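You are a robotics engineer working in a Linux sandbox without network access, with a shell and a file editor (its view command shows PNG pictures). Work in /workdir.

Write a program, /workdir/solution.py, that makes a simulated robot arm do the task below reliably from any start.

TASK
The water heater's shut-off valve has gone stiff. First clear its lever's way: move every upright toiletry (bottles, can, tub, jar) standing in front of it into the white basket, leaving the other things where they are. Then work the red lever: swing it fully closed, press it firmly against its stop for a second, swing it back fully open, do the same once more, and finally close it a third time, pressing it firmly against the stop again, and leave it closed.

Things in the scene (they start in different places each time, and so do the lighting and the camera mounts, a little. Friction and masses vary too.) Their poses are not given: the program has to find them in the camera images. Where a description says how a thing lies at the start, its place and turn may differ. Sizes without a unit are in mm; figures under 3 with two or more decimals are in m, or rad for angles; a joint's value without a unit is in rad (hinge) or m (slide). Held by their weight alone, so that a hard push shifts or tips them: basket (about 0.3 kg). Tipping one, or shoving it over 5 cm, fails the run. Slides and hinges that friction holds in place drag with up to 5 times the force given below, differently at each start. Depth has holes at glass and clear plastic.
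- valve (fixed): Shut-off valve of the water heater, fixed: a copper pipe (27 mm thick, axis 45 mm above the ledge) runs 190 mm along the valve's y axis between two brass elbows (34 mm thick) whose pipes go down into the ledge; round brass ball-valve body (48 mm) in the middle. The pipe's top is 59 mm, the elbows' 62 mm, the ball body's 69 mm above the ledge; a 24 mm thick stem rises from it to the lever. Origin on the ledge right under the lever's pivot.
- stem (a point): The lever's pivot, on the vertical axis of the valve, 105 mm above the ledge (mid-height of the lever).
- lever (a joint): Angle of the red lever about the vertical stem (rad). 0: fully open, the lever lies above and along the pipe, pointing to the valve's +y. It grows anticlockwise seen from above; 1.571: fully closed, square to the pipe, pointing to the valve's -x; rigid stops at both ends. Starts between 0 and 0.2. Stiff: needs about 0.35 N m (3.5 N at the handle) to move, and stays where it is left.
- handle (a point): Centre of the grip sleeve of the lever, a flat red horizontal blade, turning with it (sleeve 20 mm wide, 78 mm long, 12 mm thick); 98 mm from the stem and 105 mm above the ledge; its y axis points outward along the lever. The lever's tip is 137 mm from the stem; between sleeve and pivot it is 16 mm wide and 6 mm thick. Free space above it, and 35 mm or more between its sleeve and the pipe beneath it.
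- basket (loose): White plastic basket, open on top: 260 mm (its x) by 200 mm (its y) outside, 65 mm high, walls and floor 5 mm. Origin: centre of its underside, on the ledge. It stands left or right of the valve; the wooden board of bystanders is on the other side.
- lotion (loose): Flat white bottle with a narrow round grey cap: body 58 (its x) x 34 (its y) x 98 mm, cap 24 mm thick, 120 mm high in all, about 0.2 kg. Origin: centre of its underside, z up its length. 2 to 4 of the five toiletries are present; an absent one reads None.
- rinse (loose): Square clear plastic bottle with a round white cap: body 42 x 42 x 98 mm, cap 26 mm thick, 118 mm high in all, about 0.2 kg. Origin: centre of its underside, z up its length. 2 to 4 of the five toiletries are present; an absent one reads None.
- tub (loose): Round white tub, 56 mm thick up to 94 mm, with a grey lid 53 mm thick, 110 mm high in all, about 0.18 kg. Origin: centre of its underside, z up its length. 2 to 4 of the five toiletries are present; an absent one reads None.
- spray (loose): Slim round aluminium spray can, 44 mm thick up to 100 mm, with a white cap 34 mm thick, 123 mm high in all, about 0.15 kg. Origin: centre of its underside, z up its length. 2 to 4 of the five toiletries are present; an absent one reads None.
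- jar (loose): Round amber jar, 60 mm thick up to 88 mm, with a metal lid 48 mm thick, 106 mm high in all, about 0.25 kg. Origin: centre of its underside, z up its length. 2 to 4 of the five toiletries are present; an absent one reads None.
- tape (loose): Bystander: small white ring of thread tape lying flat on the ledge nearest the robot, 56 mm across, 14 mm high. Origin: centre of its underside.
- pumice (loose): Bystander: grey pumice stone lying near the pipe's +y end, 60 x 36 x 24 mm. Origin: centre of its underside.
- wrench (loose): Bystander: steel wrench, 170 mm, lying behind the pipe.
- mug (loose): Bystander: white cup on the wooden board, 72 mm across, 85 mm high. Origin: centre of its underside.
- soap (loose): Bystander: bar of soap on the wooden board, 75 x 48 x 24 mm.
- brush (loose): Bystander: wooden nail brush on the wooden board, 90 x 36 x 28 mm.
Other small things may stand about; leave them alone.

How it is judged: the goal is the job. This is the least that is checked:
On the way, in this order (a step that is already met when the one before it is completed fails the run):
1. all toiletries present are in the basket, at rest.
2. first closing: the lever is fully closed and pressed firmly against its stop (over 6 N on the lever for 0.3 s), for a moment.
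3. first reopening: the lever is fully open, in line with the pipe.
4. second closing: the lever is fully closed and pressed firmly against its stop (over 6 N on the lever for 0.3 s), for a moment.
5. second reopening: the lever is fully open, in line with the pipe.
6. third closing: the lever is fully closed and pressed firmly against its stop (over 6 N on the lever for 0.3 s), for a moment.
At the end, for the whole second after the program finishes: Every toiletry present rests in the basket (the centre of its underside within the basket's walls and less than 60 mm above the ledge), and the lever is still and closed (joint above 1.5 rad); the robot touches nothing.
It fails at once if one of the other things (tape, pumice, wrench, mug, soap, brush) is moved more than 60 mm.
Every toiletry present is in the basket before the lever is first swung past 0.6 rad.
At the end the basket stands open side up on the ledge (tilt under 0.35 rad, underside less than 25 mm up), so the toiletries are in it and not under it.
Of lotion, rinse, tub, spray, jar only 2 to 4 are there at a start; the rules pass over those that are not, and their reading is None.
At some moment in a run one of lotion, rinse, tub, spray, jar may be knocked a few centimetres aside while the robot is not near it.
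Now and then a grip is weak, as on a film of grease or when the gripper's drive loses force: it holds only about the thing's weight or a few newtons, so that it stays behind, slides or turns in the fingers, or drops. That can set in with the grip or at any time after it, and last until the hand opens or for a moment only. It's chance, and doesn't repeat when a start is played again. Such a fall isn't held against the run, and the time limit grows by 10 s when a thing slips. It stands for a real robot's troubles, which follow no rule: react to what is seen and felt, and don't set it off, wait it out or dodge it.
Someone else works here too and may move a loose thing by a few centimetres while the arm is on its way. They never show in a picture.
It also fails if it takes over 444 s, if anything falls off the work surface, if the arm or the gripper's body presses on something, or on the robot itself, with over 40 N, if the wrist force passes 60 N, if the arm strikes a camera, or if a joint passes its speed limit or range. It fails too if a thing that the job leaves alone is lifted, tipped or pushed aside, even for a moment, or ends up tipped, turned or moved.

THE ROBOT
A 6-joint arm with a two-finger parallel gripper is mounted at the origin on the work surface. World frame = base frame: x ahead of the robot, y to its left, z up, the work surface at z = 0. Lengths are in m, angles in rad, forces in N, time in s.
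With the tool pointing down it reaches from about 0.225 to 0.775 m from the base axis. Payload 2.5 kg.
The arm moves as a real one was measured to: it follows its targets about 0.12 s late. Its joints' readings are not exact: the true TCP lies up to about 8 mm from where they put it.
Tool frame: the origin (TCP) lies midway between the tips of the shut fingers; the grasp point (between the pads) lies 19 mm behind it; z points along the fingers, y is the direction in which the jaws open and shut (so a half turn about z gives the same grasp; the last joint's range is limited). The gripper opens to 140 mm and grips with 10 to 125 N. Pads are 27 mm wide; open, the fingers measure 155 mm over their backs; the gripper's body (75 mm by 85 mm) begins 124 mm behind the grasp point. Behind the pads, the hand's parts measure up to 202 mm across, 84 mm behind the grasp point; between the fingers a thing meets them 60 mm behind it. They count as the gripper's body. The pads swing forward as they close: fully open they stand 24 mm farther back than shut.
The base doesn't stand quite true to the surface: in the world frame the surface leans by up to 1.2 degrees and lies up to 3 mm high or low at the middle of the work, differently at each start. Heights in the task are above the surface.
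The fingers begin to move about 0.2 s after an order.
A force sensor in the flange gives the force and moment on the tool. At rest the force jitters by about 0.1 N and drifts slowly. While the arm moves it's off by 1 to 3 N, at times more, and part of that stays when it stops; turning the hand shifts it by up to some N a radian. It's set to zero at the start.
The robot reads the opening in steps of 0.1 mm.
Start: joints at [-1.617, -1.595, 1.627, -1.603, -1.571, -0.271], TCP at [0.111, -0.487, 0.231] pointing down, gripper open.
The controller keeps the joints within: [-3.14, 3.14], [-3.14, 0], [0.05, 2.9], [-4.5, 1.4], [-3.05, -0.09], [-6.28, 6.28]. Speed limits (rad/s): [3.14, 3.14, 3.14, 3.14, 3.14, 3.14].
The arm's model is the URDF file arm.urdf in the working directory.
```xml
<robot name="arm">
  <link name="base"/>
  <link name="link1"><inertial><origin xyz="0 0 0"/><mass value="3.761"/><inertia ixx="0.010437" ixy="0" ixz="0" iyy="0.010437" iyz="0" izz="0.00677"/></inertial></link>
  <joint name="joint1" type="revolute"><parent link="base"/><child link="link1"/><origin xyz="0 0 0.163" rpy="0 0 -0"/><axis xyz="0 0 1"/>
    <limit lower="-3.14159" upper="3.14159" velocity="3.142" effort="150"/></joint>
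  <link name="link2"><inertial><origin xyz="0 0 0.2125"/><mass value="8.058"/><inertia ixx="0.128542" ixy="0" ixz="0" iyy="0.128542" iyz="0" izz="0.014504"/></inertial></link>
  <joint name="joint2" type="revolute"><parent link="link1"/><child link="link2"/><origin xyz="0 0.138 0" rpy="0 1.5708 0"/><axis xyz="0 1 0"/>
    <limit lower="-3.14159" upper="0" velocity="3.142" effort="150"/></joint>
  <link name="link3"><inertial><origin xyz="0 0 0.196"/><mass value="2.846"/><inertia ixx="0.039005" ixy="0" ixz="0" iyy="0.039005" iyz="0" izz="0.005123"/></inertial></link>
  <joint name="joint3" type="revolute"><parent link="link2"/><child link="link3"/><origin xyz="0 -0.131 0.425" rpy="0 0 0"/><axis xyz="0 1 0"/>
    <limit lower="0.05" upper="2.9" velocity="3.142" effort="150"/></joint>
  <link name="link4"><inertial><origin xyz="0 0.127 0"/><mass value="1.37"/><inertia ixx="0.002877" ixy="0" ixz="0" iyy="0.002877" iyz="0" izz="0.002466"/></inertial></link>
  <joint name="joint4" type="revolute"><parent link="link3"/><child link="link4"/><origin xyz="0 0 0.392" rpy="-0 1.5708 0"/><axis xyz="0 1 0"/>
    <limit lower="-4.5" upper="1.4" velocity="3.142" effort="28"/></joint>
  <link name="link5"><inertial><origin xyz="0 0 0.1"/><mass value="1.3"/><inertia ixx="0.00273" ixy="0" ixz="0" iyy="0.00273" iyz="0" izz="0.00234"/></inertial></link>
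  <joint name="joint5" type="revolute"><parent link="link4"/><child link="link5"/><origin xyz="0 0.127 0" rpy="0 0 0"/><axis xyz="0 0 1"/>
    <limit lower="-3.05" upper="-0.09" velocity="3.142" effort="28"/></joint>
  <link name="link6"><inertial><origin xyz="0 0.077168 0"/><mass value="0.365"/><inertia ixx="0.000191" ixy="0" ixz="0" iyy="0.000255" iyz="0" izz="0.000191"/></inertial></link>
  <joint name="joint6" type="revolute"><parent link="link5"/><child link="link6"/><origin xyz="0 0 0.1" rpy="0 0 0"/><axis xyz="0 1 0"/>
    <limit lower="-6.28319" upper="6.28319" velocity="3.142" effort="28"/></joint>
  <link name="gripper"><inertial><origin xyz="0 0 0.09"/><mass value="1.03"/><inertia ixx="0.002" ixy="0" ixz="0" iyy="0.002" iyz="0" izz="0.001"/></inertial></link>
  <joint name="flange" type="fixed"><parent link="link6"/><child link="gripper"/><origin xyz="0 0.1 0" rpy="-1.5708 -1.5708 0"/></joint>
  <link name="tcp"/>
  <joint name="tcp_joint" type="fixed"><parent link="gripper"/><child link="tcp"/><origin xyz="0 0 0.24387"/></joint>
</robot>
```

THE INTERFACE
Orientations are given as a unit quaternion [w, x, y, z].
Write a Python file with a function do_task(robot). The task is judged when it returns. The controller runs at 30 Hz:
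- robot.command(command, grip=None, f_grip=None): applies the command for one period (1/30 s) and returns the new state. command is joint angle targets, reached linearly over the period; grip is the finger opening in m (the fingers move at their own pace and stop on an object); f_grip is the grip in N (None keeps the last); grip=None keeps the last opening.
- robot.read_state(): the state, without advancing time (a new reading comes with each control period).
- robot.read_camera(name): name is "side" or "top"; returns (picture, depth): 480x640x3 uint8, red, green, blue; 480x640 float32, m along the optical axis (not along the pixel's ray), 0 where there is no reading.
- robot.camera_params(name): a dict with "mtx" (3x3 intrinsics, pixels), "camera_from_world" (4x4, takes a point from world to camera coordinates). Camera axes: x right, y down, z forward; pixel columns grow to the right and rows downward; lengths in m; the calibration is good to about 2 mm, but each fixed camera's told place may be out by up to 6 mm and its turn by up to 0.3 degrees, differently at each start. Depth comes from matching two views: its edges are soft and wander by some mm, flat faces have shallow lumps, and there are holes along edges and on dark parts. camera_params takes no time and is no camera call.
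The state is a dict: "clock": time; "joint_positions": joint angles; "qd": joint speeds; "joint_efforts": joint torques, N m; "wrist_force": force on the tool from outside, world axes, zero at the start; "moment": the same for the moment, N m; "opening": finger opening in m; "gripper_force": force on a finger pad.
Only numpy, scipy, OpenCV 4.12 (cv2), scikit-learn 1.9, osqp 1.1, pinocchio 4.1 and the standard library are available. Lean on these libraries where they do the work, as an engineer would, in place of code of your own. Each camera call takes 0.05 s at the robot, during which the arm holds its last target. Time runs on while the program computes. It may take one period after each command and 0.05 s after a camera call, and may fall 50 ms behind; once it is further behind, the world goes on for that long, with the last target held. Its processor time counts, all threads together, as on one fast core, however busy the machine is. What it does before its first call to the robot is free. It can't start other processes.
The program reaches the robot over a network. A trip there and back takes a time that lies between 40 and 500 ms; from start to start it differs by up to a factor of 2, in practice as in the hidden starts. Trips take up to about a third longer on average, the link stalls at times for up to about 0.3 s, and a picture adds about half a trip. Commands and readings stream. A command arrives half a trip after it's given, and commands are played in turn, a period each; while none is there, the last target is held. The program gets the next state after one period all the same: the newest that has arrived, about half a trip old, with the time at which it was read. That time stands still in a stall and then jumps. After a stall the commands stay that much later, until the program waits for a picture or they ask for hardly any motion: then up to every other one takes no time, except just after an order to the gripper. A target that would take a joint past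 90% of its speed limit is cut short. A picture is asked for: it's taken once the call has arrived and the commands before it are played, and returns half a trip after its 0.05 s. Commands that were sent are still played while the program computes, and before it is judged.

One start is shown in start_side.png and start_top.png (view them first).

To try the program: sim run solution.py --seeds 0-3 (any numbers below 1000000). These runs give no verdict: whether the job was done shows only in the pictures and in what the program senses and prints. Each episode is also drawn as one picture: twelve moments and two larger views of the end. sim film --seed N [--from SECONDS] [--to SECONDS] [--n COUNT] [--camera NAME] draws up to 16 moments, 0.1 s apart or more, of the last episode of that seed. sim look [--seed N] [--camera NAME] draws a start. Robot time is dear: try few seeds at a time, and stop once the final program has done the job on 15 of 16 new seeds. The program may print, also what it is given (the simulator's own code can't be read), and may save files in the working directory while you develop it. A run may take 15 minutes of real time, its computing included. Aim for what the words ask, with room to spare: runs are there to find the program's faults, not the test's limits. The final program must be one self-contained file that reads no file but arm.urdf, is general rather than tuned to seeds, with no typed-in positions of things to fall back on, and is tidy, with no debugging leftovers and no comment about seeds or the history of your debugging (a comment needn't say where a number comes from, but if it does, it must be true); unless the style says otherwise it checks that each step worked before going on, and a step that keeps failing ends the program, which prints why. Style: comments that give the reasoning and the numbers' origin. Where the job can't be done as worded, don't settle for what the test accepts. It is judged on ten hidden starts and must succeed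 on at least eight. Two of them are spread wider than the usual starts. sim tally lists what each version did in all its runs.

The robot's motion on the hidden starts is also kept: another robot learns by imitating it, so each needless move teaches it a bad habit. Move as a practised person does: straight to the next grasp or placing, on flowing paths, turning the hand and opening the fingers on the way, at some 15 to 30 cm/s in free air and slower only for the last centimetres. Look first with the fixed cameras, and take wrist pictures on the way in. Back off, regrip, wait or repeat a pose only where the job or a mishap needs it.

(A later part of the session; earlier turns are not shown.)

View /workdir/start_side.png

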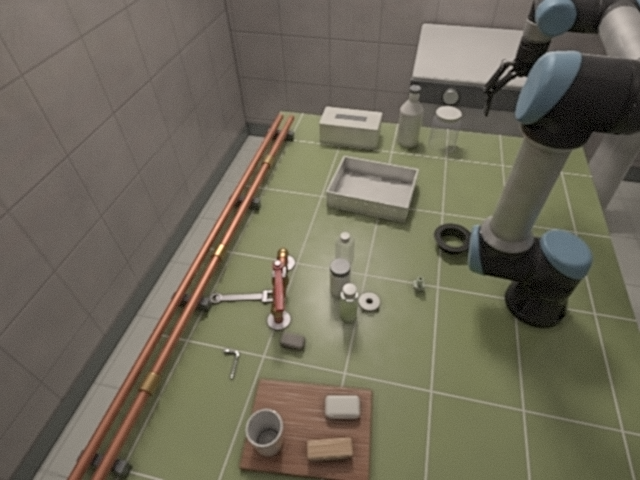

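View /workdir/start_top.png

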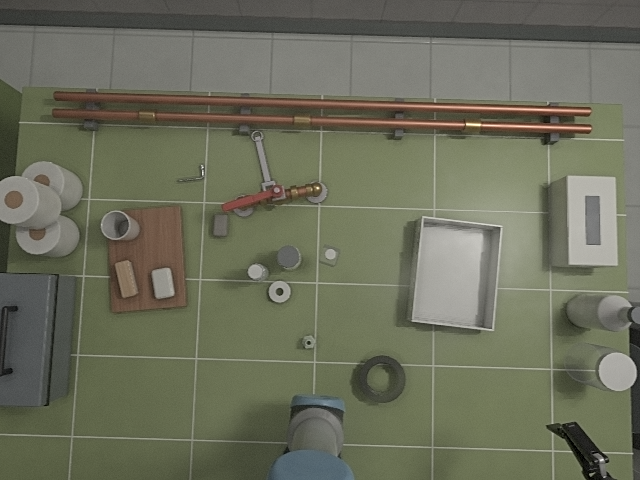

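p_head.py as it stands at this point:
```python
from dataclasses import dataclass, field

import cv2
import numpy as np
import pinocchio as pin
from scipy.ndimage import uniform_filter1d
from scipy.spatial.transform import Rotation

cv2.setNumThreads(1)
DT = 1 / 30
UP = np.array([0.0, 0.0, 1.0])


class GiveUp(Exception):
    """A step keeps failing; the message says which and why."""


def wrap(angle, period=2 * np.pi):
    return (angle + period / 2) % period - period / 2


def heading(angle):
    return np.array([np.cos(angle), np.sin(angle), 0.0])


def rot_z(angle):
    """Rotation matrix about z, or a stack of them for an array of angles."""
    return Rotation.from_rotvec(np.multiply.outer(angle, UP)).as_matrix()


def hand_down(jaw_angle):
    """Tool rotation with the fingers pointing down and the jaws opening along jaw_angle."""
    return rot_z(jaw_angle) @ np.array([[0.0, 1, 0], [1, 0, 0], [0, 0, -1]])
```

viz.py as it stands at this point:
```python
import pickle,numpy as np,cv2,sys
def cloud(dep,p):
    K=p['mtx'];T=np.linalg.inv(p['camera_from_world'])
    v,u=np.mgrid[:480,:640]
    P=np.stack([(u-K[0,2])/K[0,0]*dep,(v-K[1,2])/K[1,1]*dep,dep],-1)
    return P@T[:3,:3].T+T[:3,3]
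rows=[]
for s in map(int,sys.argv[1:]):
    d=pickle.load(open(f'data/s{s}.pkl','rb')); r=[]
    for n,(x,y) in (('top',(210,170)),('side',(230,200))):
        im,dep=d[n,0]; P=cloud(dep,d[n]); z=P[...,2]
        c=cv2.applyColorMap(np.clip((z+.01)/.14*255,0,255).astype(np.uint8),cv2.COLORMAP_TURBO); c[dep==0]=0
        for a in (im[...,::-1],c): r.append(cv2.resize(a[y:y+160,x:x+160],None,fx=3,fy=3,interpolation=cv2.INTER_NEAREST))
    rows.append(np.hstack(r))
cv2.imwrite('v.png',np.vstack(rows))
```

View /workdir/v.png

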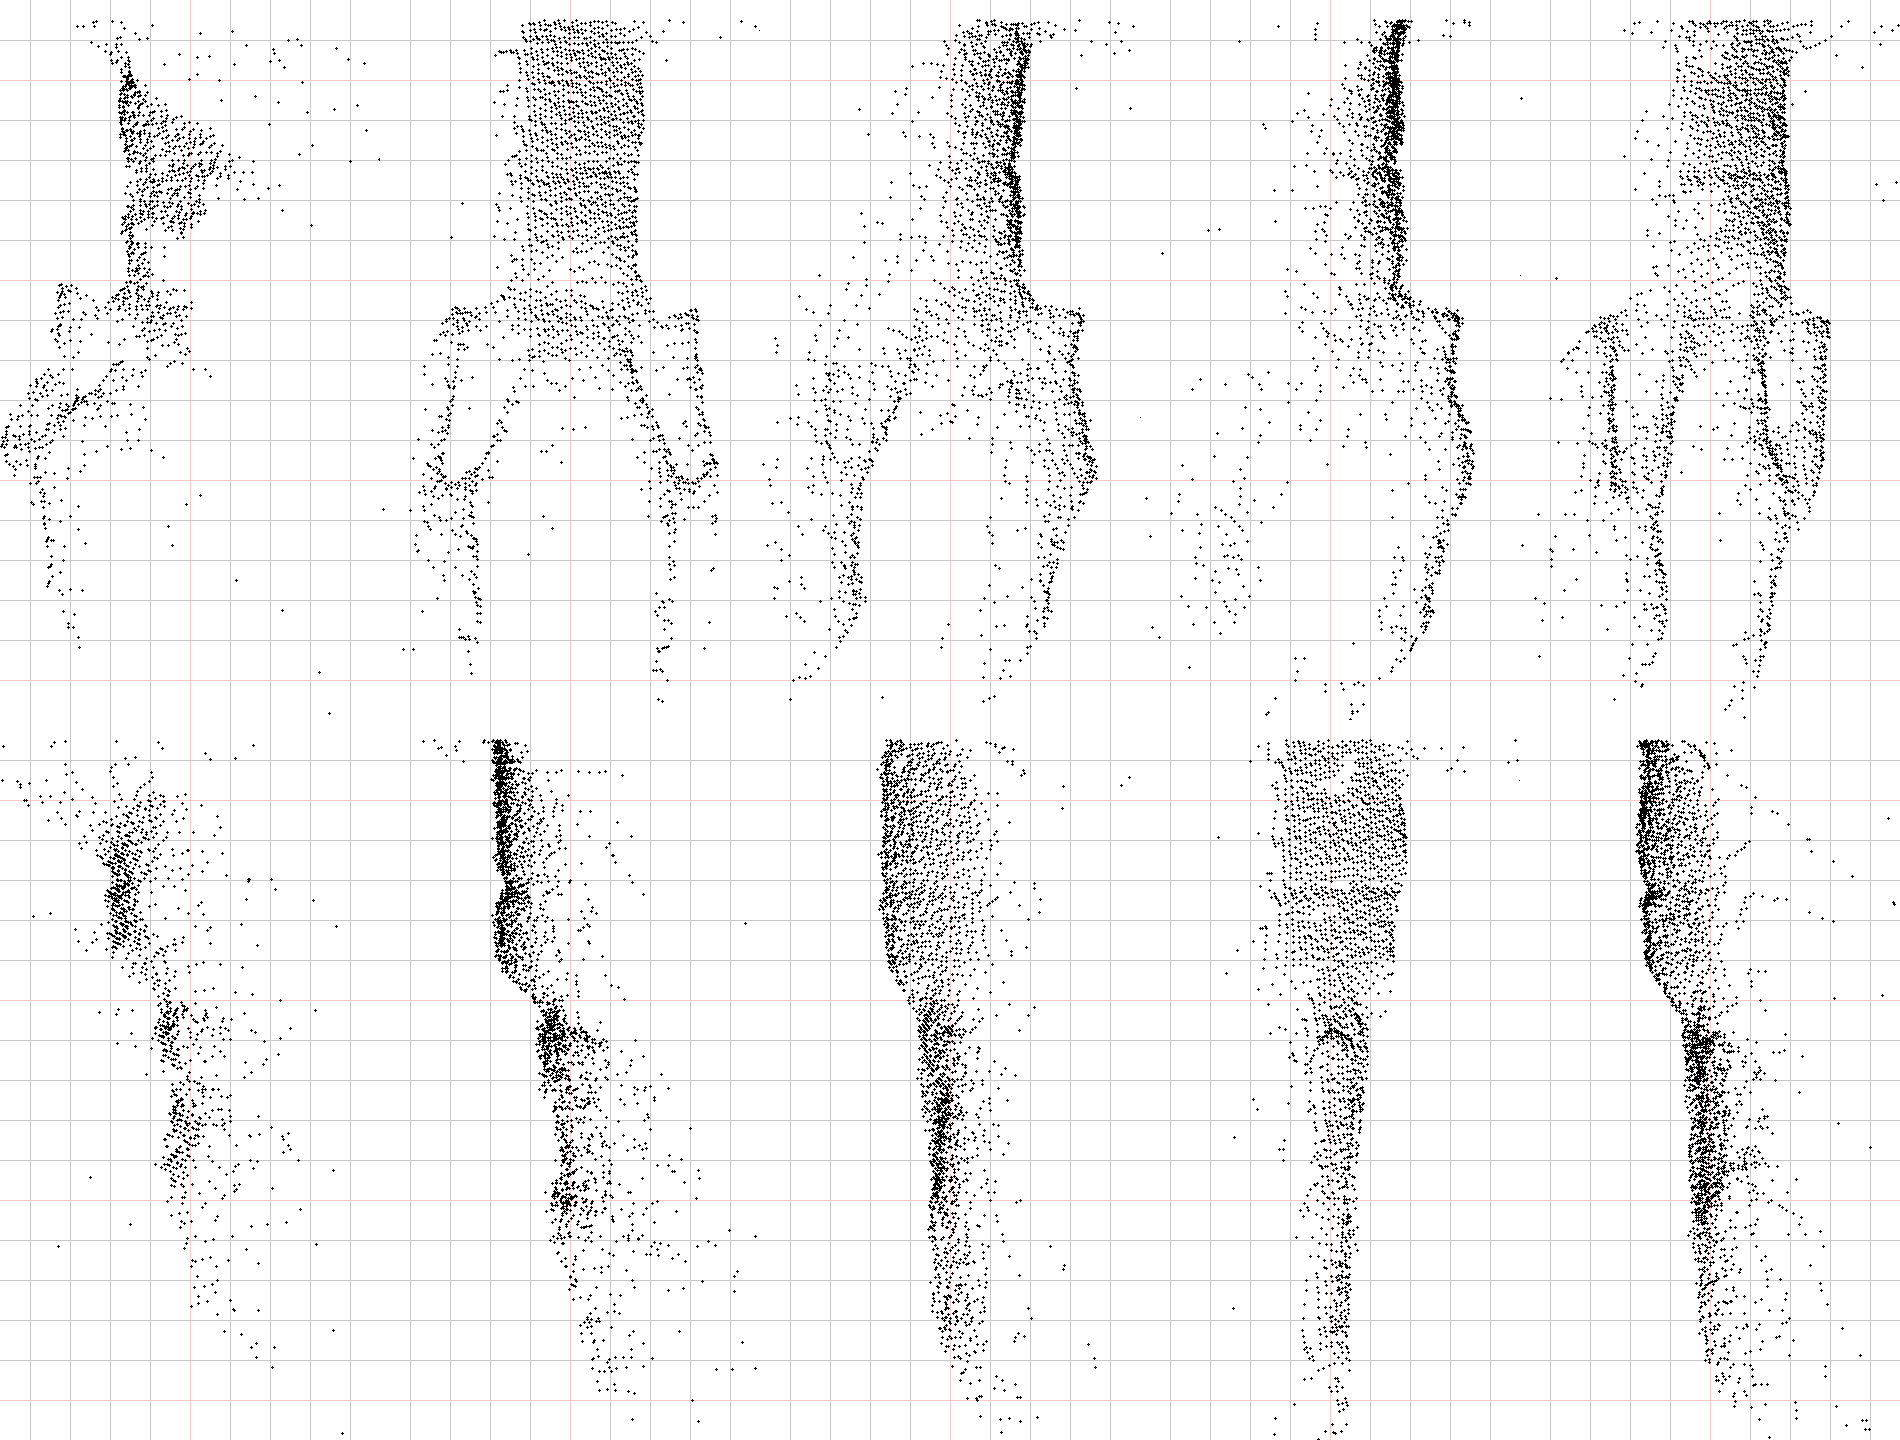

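```bash
cd /workdir; cat > p_head.py <<'E'
"""Clear the toiletries into the basket, then work the shut-off valve's lever.

Everything is planned in the ledge frame: the base frame, levelled so that the ledge is z = 0.
Things are found by fitting their known shapes to the depth pictures, and are checked again in
every later picture. The side camera also sees the wrist, which ties the arm to the cameras.
The lever is pushed between loosely closed fingers, and its stops are found by feel.
Lengths are in m, angles in rad, forces in N.
"""
from dataclasses import dataclass

import cv2
import numpy as np
import pinocchio as pin
from scipy.ndimage import uniform_filter1d
from scipy.optimize import least_squares, linear_sum_assignment
from scipy.spatial.transform import Rotation

cv2.setNumThreads(1)
RNG = np.random.default_rng(0)
DT = 1 / 30
UP = np.array([0.0, 0.0, 1.0])

# Sizes from the task's description.
REACH = (0.225, 0.775)
BASKET_HALF = np.array([0.130, 0.100])
BASKET_RIM, BASKET_WALL = 0.065, 0.005
PIPE_AXIS, LEVER_HEIGHT, LEVER_LENGTH = 0.045, 0.105, 0.137
SLEEVE_WIDTH, SLEEVE_THICKNESS = 0.020, 0.012
MAX_OPENING = 0.140
TALLEST = 0.123 + BASKET_WALL  # the spray can, standing in the basket


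class GiveUp(Exception):
    """A step keeps failing; the message says which and why."""


# ---------------------------------------------------------------- geometry

def wrap(angle, period=2 * np.pi):
    return (angle + period / 2) % period - period / 2


def heading(angle):
    return np.array([np.cos(angle), np.sin(angle), 0.0])


def bearing(vector):
    return np.arctan2(vector[1], vector[0])


def rot_z(angle):
    """Rotation matrix about z, or a stack of them for an array of angles."""
    return Rotation.from_rotvec(np.multiply.outer(angle, UP)).as_matrix()


def grid(xs, ys, zs=(0.0,)):
    return np.stack(np.meshgrid(xs, ys, zs), -1).reshape(-1, 3)


def thin_out(points, cell):
    """The highest point in each square cell of the ledge."""
    points = points[np.argsort(-points[:, 2])]
    keys = np.floor(points[:, :2] / cell).astype(np.int64) @ [100000, 1]
    return points[np.unique(keys, return_index=True)[1]]


def combine(rotations, places):
    """Every rotation at every place, as two stacks of equal length."""
    return np.tile(rotations, (len(places), 1, 1)), np.repeat(places, len(rotations), axis=0)


def best_pose(score, rotations, places, shift, turn, rounds=6):
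    """Maximise score(rotations, places) by scattering ever closer around the best poses so far.

    shift and turn are the first scatter along and about x, y and z; a zero locks that freedom.
    The scores are rough at the pixel scale, which rules out gradient methods.
    """
    scores = score(rotations, places)
    for k in range(rounds):
        best = np.argsort(-scores)[:5]
        parents = np.resize(best, 40)
        noise = RNG.standard_normal((len(parents), 6)) * np.r_[shift, turn] * 0.7 ** k
        new_rotations = Rotation.from_rotvec(noise[:, 3:]).as_matrix() @ rotations[parents]
        new_places = places[parents] + noise[:, :3]
        scores = np.r_[scores[best], score(new_rotations, new_places)]
        rotations = np.concatenate([rotations[best], new_rotations])
        places = np.concatenate([places[best], new_places])
    best = np.argmax(scores)
    return rotations[best], places[best], scores[best]

E
cat > p_see.py <<'E'

# ---------------------------------------------------------------- shapes

def prism_surface(size, is_round, z_low, z_high):
    """Samples of an upright cylinder or box, about 7 mm apart: rows of point, normal, area."""
    def centres(low, high):
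        count = max(2, round((high - low) / 0.007))
        return low + (np.arange(count) + 0.5) * (high - low) / count, (high - low) / count

    (xs, dx), (ys, dy) = (centres(-s / 2, s / 2) for s in size)
    zs, dz = centres(z_low, z_high)
    ends = grid(xs, ys)
    if is_round:
        ends = ends[np.hypot(ends[:, 0], ends[:, 1]) < size[0] / 2]
        arcs, step = centres(0, np.pi * size[0])
        outline = [(heading(a) * size[0] / 2, heading(a), step) for a in 2 * arcs / size[0]]
    else:
        outline = [((x, s * size[1] / 2, 0), (0, s, 0), dx) for x in xs for s in (-1, 1)]
        outline += [((s * size[0] / 2, y, 0), (s, 0, 0), dy) for y in ys for s in (-1, 1)]
    rows = [(p[0], p[1], z, *normal, width * dz) for p, normal, width in outline for z in zs]
    rows += [(x, y, z, 0, 0, s, dx * dy) for x, y, _ in ends for z, s in ((z_low, -1), (z_high, 1))]
    return np.array(rows)


class Shape:
    """A toiletry: a body with a round cap. The origin is the body's centre, z up its length."""

    def __init__(self, name, size, is_round, body_height, cap, height, clear):
        self.name, self.size, self.is_round = name, np.array(size), is_round
        self.half, self.top = body_height / 2, height - body_height / 2
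        body = prism_surface(size, is_round, -self.half, self.half)
        body = body[(body[:, 5] < 1) | (np.hypot(body[:, 0], body[:, 1]) > cap / 2)]
        lid = prism_surface((cap, cap), True, self.half, self.top)
        lid = lid[lid[:, 5] > -1]
        rows = np.vstack([body, lid]).astype(np.float32)
        self.points, self.normals, self.areas = rows[:, :3], rows[:, 3:6], rows[:, 6]
        self.clear = (np.arange(len(rows)) < len(body)) & clear

    def standing(self):
        """Upright rotations, close enough together for a fit to start from."""
        return rot_z(np.arange(1 if self.is_round else 6) * np.pi / 6)

    def lying(self):
        """Rotations on its side: any direction, and a box on either kind of face."""
        rolls = (0,) if self.size[0] == self.size[1] else (0, 90)
        angles = [(roll, 90, yaw) for roll in rolls for yaw in range(0, 360, 30)]
        return Rotation.from_euler("zyz", angles, degrees=True).as_matrix()


SHAPES = [
    Shape("lotion", (0.058, 0.034), False, 0.098, 0.024, 0.120, clear=False),
    Shape("rinse", (0.042, 0.042), False, 0.098, 0.026, 0.118, clear=True),
    Shape("tub", (0.056, 0.056), True, 0.094, 0.053, 0.110, clear=False),
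    Shape("spray", (0.044, 0.044), True, 0.100, 0.034, 0.123, clear=False),
    Shape("jar", (0.060, 0.060), True, 0.088, 0.048, 0.106, clear=True),
]


@dataclass(eq=False)
class Thing:
    shape: Shape
    rotation: np.ndarray
    centre: np.ndarray
    lost: bool = False
    tries: int = 0

    @property
    def upright(self):
        return self.rotation[2, 2] > 0.95

    def surface(self):
        return self.shape.points @ self.rotation.T + self.centre

    def distance(self, points):
        """Distance of points from the body, taken as reaching to the top of the cap."""
        local = (points - self.centre) @ self.rotation
        x, y, z = local[..., 0], local[..., 1], local[..., 2]
        half_x, half_y = self.shape.size / 2
        outside = [np.hypot(x, y) - half_x] if self.shape.is_round else [
            abs(x) - half_x, abs(y) - half_y]
        outside.append(np.maximum(z - self.shape.top, -z - self.shape.half))
        return np.sqrt(sum(np.maximum(d, 0) ** 2 for d in outside))


@dataclass
class Basket:
    rotation: np.ndarray
    centre: np.ndarray

    def depth_inside(self, points):
        """How far points lie inside the middle of the walls, seen from above."""
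        local = (points - self.centre) @ self.rotation
        half_x, half_y = BASKET_HALF - BASKET_WALL / 2
        return np.minimum(half_x - abs(local[..., 0]), half_y - abs(local[..., 1]))

    def rim(self):
        return RIM_POINTS @ self.rotation.T + self.centre

    def holds(self, thing):
        """Centre and underside are within the walls, and the underside is well below the rim."""
        underside = thing.centre - thing.rotation[:, 2] * thing.shape.half
        inside = self.depth_inside(np.array([thing.centre, underside])).min()
        return inside > 0 and underside[2] < BASKET_RIM - 0.012


RIM_POINTS = thin_out(prism_surface(2 * BASKET_HALF - BASKET_WALL, False, 0, 1e-3)[:, :3], 1e-4)
RIM_POINTS = RIM_POINTS[(abs(RIM_POINTS[:, :2]) > BASKET_HALF - 0.6 * BASKET_WALL).any(1)]
RIM_POINTS[:, 2] = BASKET_RIM


@dataclass
class Valve:
    pivot: np.ndarray  # on the ledge
    open_bearing: float


class LedgeMap:
    """The ledge from above as a raster of 4 mm cells, holding the highest point in each."""
    CELL, CELLS = 0.004, 500  # 2 m square about the robot's base

    def __init__(self, points):
        self.values = np.zeros((self.CELLS, self.CELLS), np.float32)
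        np.maximum.at(self.values, self.index(points), points[:, 2])

    def index(self, points):
        return tuple(np.clip(points[..., k] / self.CELL + self.CELLS / 2, 0, self.CELLS - 1)
                     .astype(int) for k in (0, 1))

    def at(self, points):
        return self.values[self.index(points)]


# ---------------------------------------------------------------- seeing

def dilate(mask, size):
    return cv2.dilate(mask.astype(np.uint8), np.ones((size, size), np.uint8)) > 0


def levelling(plane):
    """The ledge frame's pose for a plane (x slope, y slope, height at the middle of the reach)."""
    middle = np.array([np.mean(REACH), 0, 0])
    rotation = pin.exp3(np.array([plane[1], -plane[0], 0]))
    return pin.SE3(rotation, middle + plane[2] * UP - rotation @ middle)


class Camera:
    def __init__(self, robot, name):
        self.robot, self.name = robot, name
        params = robot.camera_params(name)
        self.mtx = np.array(params["mtx"])
        self.pose = pin.SE3(np.array(params["camera_from_world"])).inverse()
        rows, columns = np.mgrid[:480, :640]
        pixels = np.stack([columns, rows, np.ones_like(rows)], -1)
        self.rays = (pixels @ np.linalg.inv(self.mtx).T).astype(np.float32)

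    def look(self):
        return View(self, *self.robot.read_camera(self.name))

    def level(self, view):
        """Fit the ledge, take the camera's pose into the ledge frame and return the plane."""
        points = view.points[::4, ::4][view.valid[::4, ::4]]
        reach = np.hypot(points[:, 0], points[:, 1])
        # Lean and calibration together keep the ledge within 30 mm of z = 0.
        points = points[(abs(points[:, 2]) < 0.03) & (reach < REACH[1]) & (points[:, 0] > REACH[0])]
        terms = np.c_[points[:, 0] - np.mean(REACH), points[:, 1], np.ones(len(points))]
        on_ledge = np.ones(len(points), bool)
        for tolerance in (0.010, 0.006, 0.004, 0.004):
            plane = np.linalg.lstsq(terms[on_ledge], points[on_ledge, 2], rcond=None)[0]
            on_ledge = abs(points[:, 2] - terms @ plane) < tolerance
        self.pose = levelling(plane).inverse() * self.pose
        view.unproject()
        return plane


class View:
    """One picture, with each pixel's point in the ledge frame."""

    def __init__(self, camera, picture, depth):
        self.camera, self.picture, self.depth = camera, picture, depth
        self.valid = depth > 0
        self.unproject()

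    def unproject(self):
        pose = self.camera.pose
        self.eye = pose.translation.astype(np.float32)
        self.rays = cv2.transform(self.camera.rays, pose.rotation)
        self.points = self.rays * self.depth[..., None] + self.eye
        self.height = np.where(self.valid, self.points[..., 2], 0)
        self.projection = (self.camera.mtx @ pose.rotation.T).astype(np.float32)
        # The arm hides things, and so does the fringe of holes and mixed depths around it.
        self.hidden = dilate(self.height > TALLEST + 0.02, 7)
        self.free = ~self.hidden  # pixels that may count as evidence for a toiletry

    def between(self, low, high):
        return (self.height > low) & (self.height < high) & ~self.hidden

    def on_plane(self, mask, height):
        """Where the pixels' rays cross a height: sharper than depth, whose edges wander."""
        rays = self.rays[mask]
        return self.eye + rays * ((height - self.eye[2]) / rays[:, 2:])

    def evidence(self, shape, rotations, centres, every=1):
        """For each pose: the area that agrees less the area that contradicts, the area in
        sight, and the area facing the camera."""
        rotations, centres = rotations.astype(np.float32), centres.astype(np.float32)
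        points, normals, clear = shape.points[::every], shape.normals[::every], shape.clear[::every]
        to_eye = np.einsum("nji,nj->ni", rotations, self.eye - centres)
        to_eye /= np.linalg.norm(to_eye, axis=1, keepdims=True)
        area = np.maximum(to_eye @ normals.T, 0) * shape.areas[::every] * every
        image = self.projection @ (rotations @ points.T + (centres - self.eye)[..., None])
        column, row = (np.rint(image[:, k] / image[:, 2]).astype(np.int32) for k in (0, 1))
        framed = (column >= 0) & (column < 640) & (row >= 0) & (row < 480)
        pixel = np.where(framed, row * 640 + column, 0)
        depth = self.depth.take(pixel)
        hole, beyond = depth == 0, depth - image[:, 2]
        # Depth is good to about 7 mm near edges. A reading well short of the surface means that
        # something stands before it, and one well beyond that it is not there. Clear bodies
        # read as holes, so any reading behind one contradicts it; on others a hole says nothing.
        in_sight = framed & ~self.hidden.take(pixel) & np.where(hole, clear, beyond > -0.02)
        agrees = np.where(clear, hole, np.exp(-0.5 * (beyond / 0.007) ** 2)) * self.free.take(pixel)
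        contradicts = ~hole & (beyond > np.where(clear, -0.010, 0.018))
        seen = area * in_sight
        return (seen * (agrees - contradicts)).sum(1), seen.sum(1), area.sum(1)


def fit(shape, views, rotations, centres, tumbled=False):
    """Fit a shape from the given starting poses: returns the Thing and its score."""
    def score(rotations, centres, every=1):
        return sum(view.evidence(shape, rotations, centres, every)[0] for view in views)

    if len(centres) > 60:  # sift many starts on a fifth of the samples
        best = np.argsort(-score(rotations, centres, 5))[:60]
        rotations, centres = rotations[best], centres[best]
    if tumbled:
        scatter = ((0.008, 0.008, 0.005), (0.2, 0.2, 0.2), 10)
    else:
        scatter = ((0.005, 0.005, 0), (0, 0, 0.2), 6)
    rotation, centre, value = best_pose(score, rotations, centres, *scatter)
    return Thing(shape, rotation, centre), value


def match(thing, views):
    """How well the part in sight agrees with the pictures (1 at best), and how much is in sight."""
    net, seen, facing = sum(np.ravel(view.evidence(
        thing.shape, thing.rotation[None], thing.centre[None])) for view in views)
    return net / max(seen, 1e-6), seen / facing


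def red_pixels(view):
    """The lever: red with as much blue as green, unlike copper and wood, and near its height."""
    red, green, blue = cv2.split(view.picture.astype(np.float32))
    mask = (red > 1.45 * green) & (green - blue < 0.25 * (red - green))
    return mask & dilate(mask & view.between(LEVER_HEIGHT - 0.015, LEVER_HEIGHT + 0.02), 7)


def find_valve(top):
    """The lever's tip and direction give the pivot; the bare half of the pipe gives 'open'."""
    red = red_pixels(top)
    count, labels, stats, _ = cv2.connectedComponentsWithStats(dilate(red, 9).astype(np.uint8))
    if count < 2:
        raise GiveUp("the red lever is not to be seen")
    lever = top.on_plane(red & (labels == 1 + np.argmax(stats[1:, cv2.CC_STAT_AREA])),
                         LEVER_HEIGHT + SLEEVE_THICKNESS / 4)
    middle = lever.mean(0)
    axis = np.linalg.svd(lever - middle, full_matrices=False)[2][0]
    colour = top.picture.astype(np.float32)
    warm = (colour[..., 0] > 1.08 * colour[..., 1]) & (colour[..., 0] > 1.3 * colour[..., 2])
    metal = top.on_plane(warm & dilate(top.between(PIPE_AXIS, 0.075), 5), PIPE_AXIS)
    options = []
    for outward in (axis, -axis):
        tip = np.percentile((lever - middle) @ outward, 99.5)
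        pivot = (middle + outward * (tip - LEVER_LENGTH)) * [1, 1, 0]
        local = (metal - pivot) @ rot_z(bearing(outward))
        # From the ball body to the elbow, and as far aside as a lever at 0.2 rad puts it.
        pipe = local[(local[:, 0] < -0.03) & (local[:, 0] > -0.095) & (abs(local[:, 1]) < 0.04)]
        options.append((pivot, outward, pipe))
    pivot, outward, pipe = max(options, key=lambda option: len(option[2]))
    if len(pipe) < 50:
        raise GiveUp("no pipe is to be seen beside the red lever")
    return Valve(pivot, bearing(outward) + bearing(-pipe.mean(0)))


def lever_angle(view, valve):
    """The lever's angle from open, or None if its sleeve is out of sight."""
    points = view.points[red_pixels(view) & view.between(0.09, 0.125)] - valve.pivot
    radius = np.hypot(points[:, 0], points[:, 1])
    sleeve = points[(radius > 0.05) & (radius < LEVER_LENGTH + 0.01)]
    return wrap(bearing(np.median(sleeve, axis=0)) - valve.open_bearing) if len(sleeve) > 15 else None


def fit_basket(view, rotations, centres):
    """Lay the basket's outline on the points of its walls' height: returns it and the score
    function, which is about the share of the outline that has such points under it."""
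    walls = LedgeMap(view.points[view.between(0.03, BASKET_RIM + 0.008)])
    walls.values = 1.5 * cv2.GaussianBlur((walls.values > 0).astype(np.float32), (0, 0), 1.5)

    def score(rotations, centres):
        outline = RIM_POINTS[::2] @ rotations.transpose(0, 2, 1) + centres[:, None]
        return np.minimum(walls.at(outline), 1).mean(1)

    rotation, centre, _ = best_pose(score, rotations, centres, (0.006, 0.006, 0), (0, 0, 0.06), 8)
    return Basket(rotation, centre), lambda basket: score(basket.rotation[None], basket.centre[None])[0]


def find_basket(top):
    # Start from wherever the ledge's level is seen in white, as on the basket's floor.
    colour = top.picture.astype(np.float32)
    white = np.ptp(colour, axis=2) < 0.15 * colour.max(axis=2)
    floor = cv2.erode((white & top.between(-0.005, 0.015)).astype(np.uint8), np.ones((21, 21))) > 0
    places = thin_out(top.points[floor], 0.015) * [1, 1, 0]
    if len(places):
        basket, score = fit_basket(top, *combine(rot_z(np.arange(0, np.pi, 0.1)), places))
        if score(basket) > 0.5:
            return basket
    raise GiveUp("the basket is not to be seen")


def find_toiletries(top, valve):
    """Try each shape on each lid-high blob before the valve, and give each blob its best one."""
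    local = (top.points - valve.pivot) @ rot_z(valve.open_bearing)
    # 0.35 m is well over twice the lever's length, and short of the clutter at the ledge's ends.
    before = (local[..., 1] > 0) & (np.hypot(local[..., 0], local[..., 1]) < 0.35)
    lids = top.between(0.095, TALLEST + 0.015) & before & ~dilate(red_pixels(top), 9)
    count, labels = cv2.connectedComponents(lids.astype(np.uint8))
    blobs = [top.points[labels == k] for k in range(1, count)]
    fits = []
    for blob in (blob for blob in blobs if len(blob) > 25):  # the smallest cap covers 80 pixels
        place = blob.mean(0) * [1, 1, 0]
        row = [fit(shape, [top], *combine(shape.standing(), [place + shape.half * UP]))
               for shape in SHAPES]
        row = [(thing, score if match(thing, [top])[0] > GOOD_MATCH else 0) for thing, score in row]
        fits.append(row)
    scores = np.array([[score for _, score in row] for row in fits]).reshape(-1, len(SHAPES))
    pairs = zip(*linear_sum_assignment(scores, maximize=True))
    return [fits[blob][kind][0] for blob, kind in pairs if scores[blob, kind] > 0]


GOOD_MATCH = 0.4
E
cat > t_see.py <<'E'
import pickle,time,sys
exec(open('p_head.py').read()+open('p_see.py').read())
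np.set_printoptions(precision=1,suppress=True,linewidth=200)
class Rb:
    def __init__(s,d): s.d=d; s.k=0
    def camera_params(s,n): return s.d[n]
    def read_camera(s,n): return s.d[n,s.k]
ims=[]
def draw(v,P,c):
    q=(P-v.eye)@v.projection.T; q=q[:,:2]/q[:,2:]
    for a in q: cv2.circle(I,(int((a[0]+.5)*3),int((a[1]+.5)*3)),1,c,-1)
for s in range(12):
    r=Rb(pickle.load(open(f'data/s{s}.pkl','rb')))
    ct,cs=Camera(r,'top'),Camera(r,'side'); t=time.time()
    top,side=ct.look(),cs.look(); ct.level(top); cs.level(side); t1=time.time()
    va=find_valve(top); t2=time.time(); b=find_basket(top); t3=time.time(); th=find_toiletries(top,va); t4=time.time()
    b2,sc=fit_basket(side,b.rotation[None],b.centre[None])
    print(s,'T',np.diff([t,t1,t2,t3,t4])*1e3,'valve',va.pivot*1e3,round(va.open_bearing,3),round(lever_angle(top,va),3),'basket',b.centre*1e3,round(fit_basket(top,b.rotation[None],b.centre[None])[1](b),2),(b2.centre-b.centre)*1e3,round(sc(b2),2))
    for x in th:
        y,_=fit(x.shape,[side],x.rotation[None],x.centre[None])
        alt=[]
        for sh in SHAPES:
            z,v=fit(sh,[top],*combine(sh.standing(),[x.centre*[1,1,0]+sh.half*UP])); alt.append(f'{v*1e4:.0f}/{match(z,[top])[0]:.2f}')
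        print('   ',x.shape.name,x.centre*1e3,'%.2f %.2f'%match(x,[top]),'side',(y.centre-x.centre)*1e3,'%.2f %.2f'%match(y,[side]),round(wrap(bearing(y.rotation[:,0])-bearing(x.rotation[:,0]),np.pi/2),2),alt)
    I=cv2.resize(top.picture[...,::-1],None,fx=3,fy=3,interpolation=cv2.INTER_CUBIC)
    draw(top,b.rim(),(0,0,255)); draw(top,va.pivot+.045*UP+np.outer(np.linspace(-.11,.11,20),heading(va.open_bearing)),(255,0,0)); draw(top,va.pivot[None]+.112*UP,(0,255,0))
    for x in th: S=x.surface(); draw(top,S[(x.shape.normals[:,2]==0)&(S[:,2]>2*x.shape.half-.007)],(0,255,255))
    q=top.projection@(va.pivot-top.eye); u=int(q[0]/q[2]*3)
    ims.append(I[480:940,u-240:u+240])
cv2.imwrite('v.png',np.vstack([np.hstack(ims[i:i+4]) for i in (0,4,8)]))
E
OMP_NUM_THREADS=1 python t_see.py
```

View /workdir/v.png

```text
0 T [ 35.4  14.   66.2 100.7] valve [658.2  51.1   0. ] 1.472 0.018 basket [ 532.8 -218.3    0. ] 0.88 [-2.5  0.2  0. ] 0.75
    rinse [580.6 154.7  49. ] 0.96 0.98 side [-2.7 -1.2  0. ] 0.86 0.98 0.03 ['2/0.11', '24/0.97', '-4/-0.26', '3/0.51', '-2/-0.06']
    jar [505.5  68.5  44. ] 0.80 0.99 side [-1.  -1.7  0. ] 0.84 0.85 0.17 ['9/0.47', '3/0.15', '13/0.61', '5/0.23', '29/0.80']
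    spray [494.7 170.7  50. ] 0.56 0.87 side [0.  0.5 0. ] 0.80 0.84 0.12 ['2/0.11', '1/0.04', '-2/-0.07', '13/0.53', '-14/-0.37']
    tub [483.4 -19.7  47. ] 0.78 0.79 side [-2.8  2.5  0. ] 0.72 0.82 0.02 ['8/0.37', '4/0.23', '18/0.74', '8/0.43', '15/0.43']
1 T [34.2 12.2 62.8 98.5] valve [639.3 127.9   0. ] 1.825 -0.041 basket [ 428.9 -254.9    0. ] 0.92 [ 4.3 -4.4  0. ] 0.79
    jar [582.8  19.9  44. ] 0.79 0.98 side [ 2.9 -7.9  0. ] 0.89 0.94 0.2 ['8/0.40', '4/0.18', '13/0.66', '3/0.16', '31/0.81']
    rinse [541.9 195.5  49. ] 0.91 0.99 side [ 2.5 -9.4  0. ] 0.91 0.96 -0.08 ['1/0.09', '24/0.88', '-2/-0.14', '4/0.55', '3/0.07']
    lotion [449.4 182.3  49. ] 0.64 0.95 side [ 5.3 -7.7  0. ] 0.72 0.92 0.05 ['18/0.65', '-7/-0.33', '1/0.03', '6/0.27', '-10/-0.26']
2 T [34.5 12.1 63.9 93.1] valve [661.4 -46.4   0. ] 1.379 -0.014 basket [ 492.4 -299.7    0. ] 0.91 [ 4.  10.3  0. ] 0.83
    tub [599.2  58.1  47. ] 0.66 0.88 side [2.4 2.2 0. ] 0.79 0.91 0.06 ['10/0.38', '4/0.20', '22/0.68', '12/0.48', '12/0.35']
    rinse [517.2  83.1  49. ] 0.97 0.99 side [2.3 3.6 0. ] 0.81 0.97 -0.02 ['2/0.12', '22/0.97', '-4/-0.28', '5/0.80', '-1/-0.04']
    spray [ 472.  -102.3   50. ] 0.42 0.82 side [2.2 3.  0. ] 0.77 0.87 -0.06 ['1/0.06', '1/0.04', '-6/-0.24', '7/0.39', '-13/-0.37']
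3 T [32.3  9.1 50.1 49.3] valve [663.8  19.5   0. ] 2.046 -0.035 basket [ 478.9 -441.9    0. ] 0.89 [2.9 7.4 0. ] 0.81
    lotion [640.6 -97.3  49. ] 0.43 0.84 side [4.4 6.7 0. ] 0.74 0.89 -0.07 ['11/0.42', '-4/-0.19', '-3/-0.11', '2/0.11', '-7/-0.21']
    jar [549.9  69.8  44. ] 0.80 0.98 side [5.8 4.3 0. ] 0.86 0.93 0.24 ['9/0.46', '5/0.23', '14/0.67', '7/0.34', '30/0.79']
4 T [29.3 11.2 60.9 99.9] valve [ 661.6 -104.4    0. ] 1.465 0.055 basket [ 545.5 -361.3    0. ] 0.87 [ 5.  -0.1  0. ] 0.86
    lotion [ 575.5 -187.5   49. ] 0.54 0.81 side [ 6.  -2.4  0. ] 0.63 0.89 0.17 ['14/0.55', '-9/-0.46', '-2/-0.07', '4/0.15', '-15/-0.38']
    tub [ 477.7 -170.3   47. ] 0.69 0.90 side [ 6.1 -8.1  0. ] 0.67 0.84 -0.32 ['11/0.45', '2/0.10', '21/0.66', '10/0.47', '13/0.33']
5 T [33.8 12.9 57.7 65.7] valve [590.6  -4.2   0. ] 1.702 0.096 basket [454.4 379.9   0. ] 0.92 [ 2.2 -2.3  0. ] 0.84
    rinse [ 523.4 -100.9   49. ] 0.95 0.98 side [ 3.3 -1.3  0. ] 0.88 0.94 -0.15 ['1/0.07', '21/0.94', '-4/-0.23', '4/0.67', '-2/-0.05']
    lotion [440.5 -20.   49. ] 0.45 0.89 side [ 2.8 -3.4  0. ] 0.65 0.89 -0.1 ['9/0.48', '-1/-0.03', '-2/-0.10', '1/0.09', '0/0.00']
6 T [26.8  8.9 51.4 88.8] valve [660.3  83.5   0. ] 1.81 0.02 basket [569.8 473.4   0. ] 0.63 [ 5.3 -0.2  0. ] 0.65
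    rinse [602.7 -26.8  49. ] 0.96 0.98 side [-0.2  3.2  0. ] 0.90 0.97 0.07 ['1/0.10', '24/0.96', '-5/-0.30', '5/0.71', '-0/-0.01']
    lotion [514.6 -34.3  49. ] 0.51 0.81 side [0.6 2.2 0. ] 0.67 0.68 -0.23 ['10/0.50', '2/0.12', '-3/-0.11', '1/0.03', '-6/-0.18']
    jar [505.9  56.6  44. ] 0.84 0.99 side [2. 5. 0.] 0.82 0.76 0.07 ['8/0.45', '5/0.24', '15/0.76', '7/0.38', '30/0.83']
    spray [475.9 138.3  50. ] 0.47 0.77 side [-0.7  2.7  0. ] 0.81 0.91 0.32 ['6/0.25', '0/0.02', '-4/-0.13', '10/0.52', '-15/-0.41']
7 T [ 34.8  15.1  65.5 106.3] valve [658.8 -15.6   0. ] 1.399 -0.022 basket [ 463.7 -242.2    0. ] 0.9 [4.2 4.3 0. ] 0.81
    spray [594.1  88.   50. ] 0.59 0.95 side [5.3 7.  0. ] 0.62 0.92 0.57 ['4/0.14', '-2/-0.08', '-2/-0.05', '14/0.56', '-14/-0.36']
    rinse [514.9  17.9  49. ] 0.93 1.00 side [2.2 3.9 0. ] 0.83 0.97 0.03 ['1/0.05', '21/0.94', '-4/-0.28', '4/0.55', '-3/-0.08']
    jar [476.4 -71.5  44. ] 0.82 0.99 side [4.8 4.7 0. ] 0.86 0.95 0.02 ['8/0.42', '4/0.19', '13/0.70', '7/0.36', '29/0.82']
8 T [45.5 13.8 66.1 81.6] valve [640.8 -19.    0. ] 1.369 0.055 basket [553.3 333.9   0. ] 0.88 [-2.  -4.5  0. ] 0.93
    tub [542.9 -89.7  47. ] 0.67 0.84 side [-1.9 -4.6  0. ] 0.63 0.89 -0.45 ['10/0.41', '4/0.18', '19/0.66', '10/0.45', '14/0.36']
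    jar [486.3 111.9  44. ] 0.85 0.98 side [-1.7 -1.6  0. ] 0.81 0.93 -0.13 ['9/0.45', '5/0.24', '13/0.68', '8/0.41', '30/0.83']
9 T [24.1  8.8 49.  92.1] valve [628.7  25.1   0. ] 1.655 0.074 basket [446.5 410.1   0. ] 0.93 [-6.  -2.9  0. ] 0.93
    lotion [558.9 -65.2  49. ] 0.60 0.90 side [-1.9  1.5  0. ] 0.70 0.90 -0.03 ['14/0.57', '-0/-0.00', '0/0.00', '4/0.21', '-5/-0.14']
    rinse [478.2  16.1  49. ] 0.96 1.00 side [-5.5 -2.7  0. ] 0.90 0.80 -0.18 ['-0/-0.03', '19/0.98', '-4/-0.26', '3/0.57', '-5/-0.20']
    jar [461.7 -78.5  44. ] 0.79 0.99 side [-3.4  3.9  0. ] 0.80 0.88 0.21 ['8/0.45', '4/0.18', '13/0.78', '7/0.37', '27/0.78']
    spray [449.2 111.5  50. ] 0.49 0.78 side [-0.  -3.1  0. ] 0.75 0.85 0.18 ['2/0.10', '4/0.21', '-3/-0.12', '9/0.50', '-9/-0.28']
10 T [34.2 11.5 53.7 80.7] valve [ 602.3 -101.1    0. ] 1.344 0.007 basket [ 419.3 -356.7    0. ] 0.93 [7.7 0.2 0. ] 0.74
    tub [ 507.4 -172.5   47. ] 0.71 0.87 side [10.3 -0.8  0. ] 0.73 0.82 -0.47 ['10/0.43', '2/0.08', '22/0.73', '11/0.47', '16/0.44']
    jar [455.7  33.5  44. ] 0.73 0.98 side [ 6.2 -0.3  0. ] 0.88 0.94 -0.02 ['8/0.43', '0/0.03', '9/0.55', '3/0.13', '25/0.73']
11 T [30.9 11.1 64.3 68.6] valve [609.8 -44.    0. ] 1.543 0.162 basket [416.2 424.1   0. ] 0.88 [15.2 -3.8  0. ] 0.74
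    tub [ 526.2 -133.1   47. ] 0.62 0.87 side [14.1 -3.4  0. ] 0.70 0.91 0.28 ['9/0.37', '1/0.08', '20/0.68', '11/0.45', '9/0.26']
```

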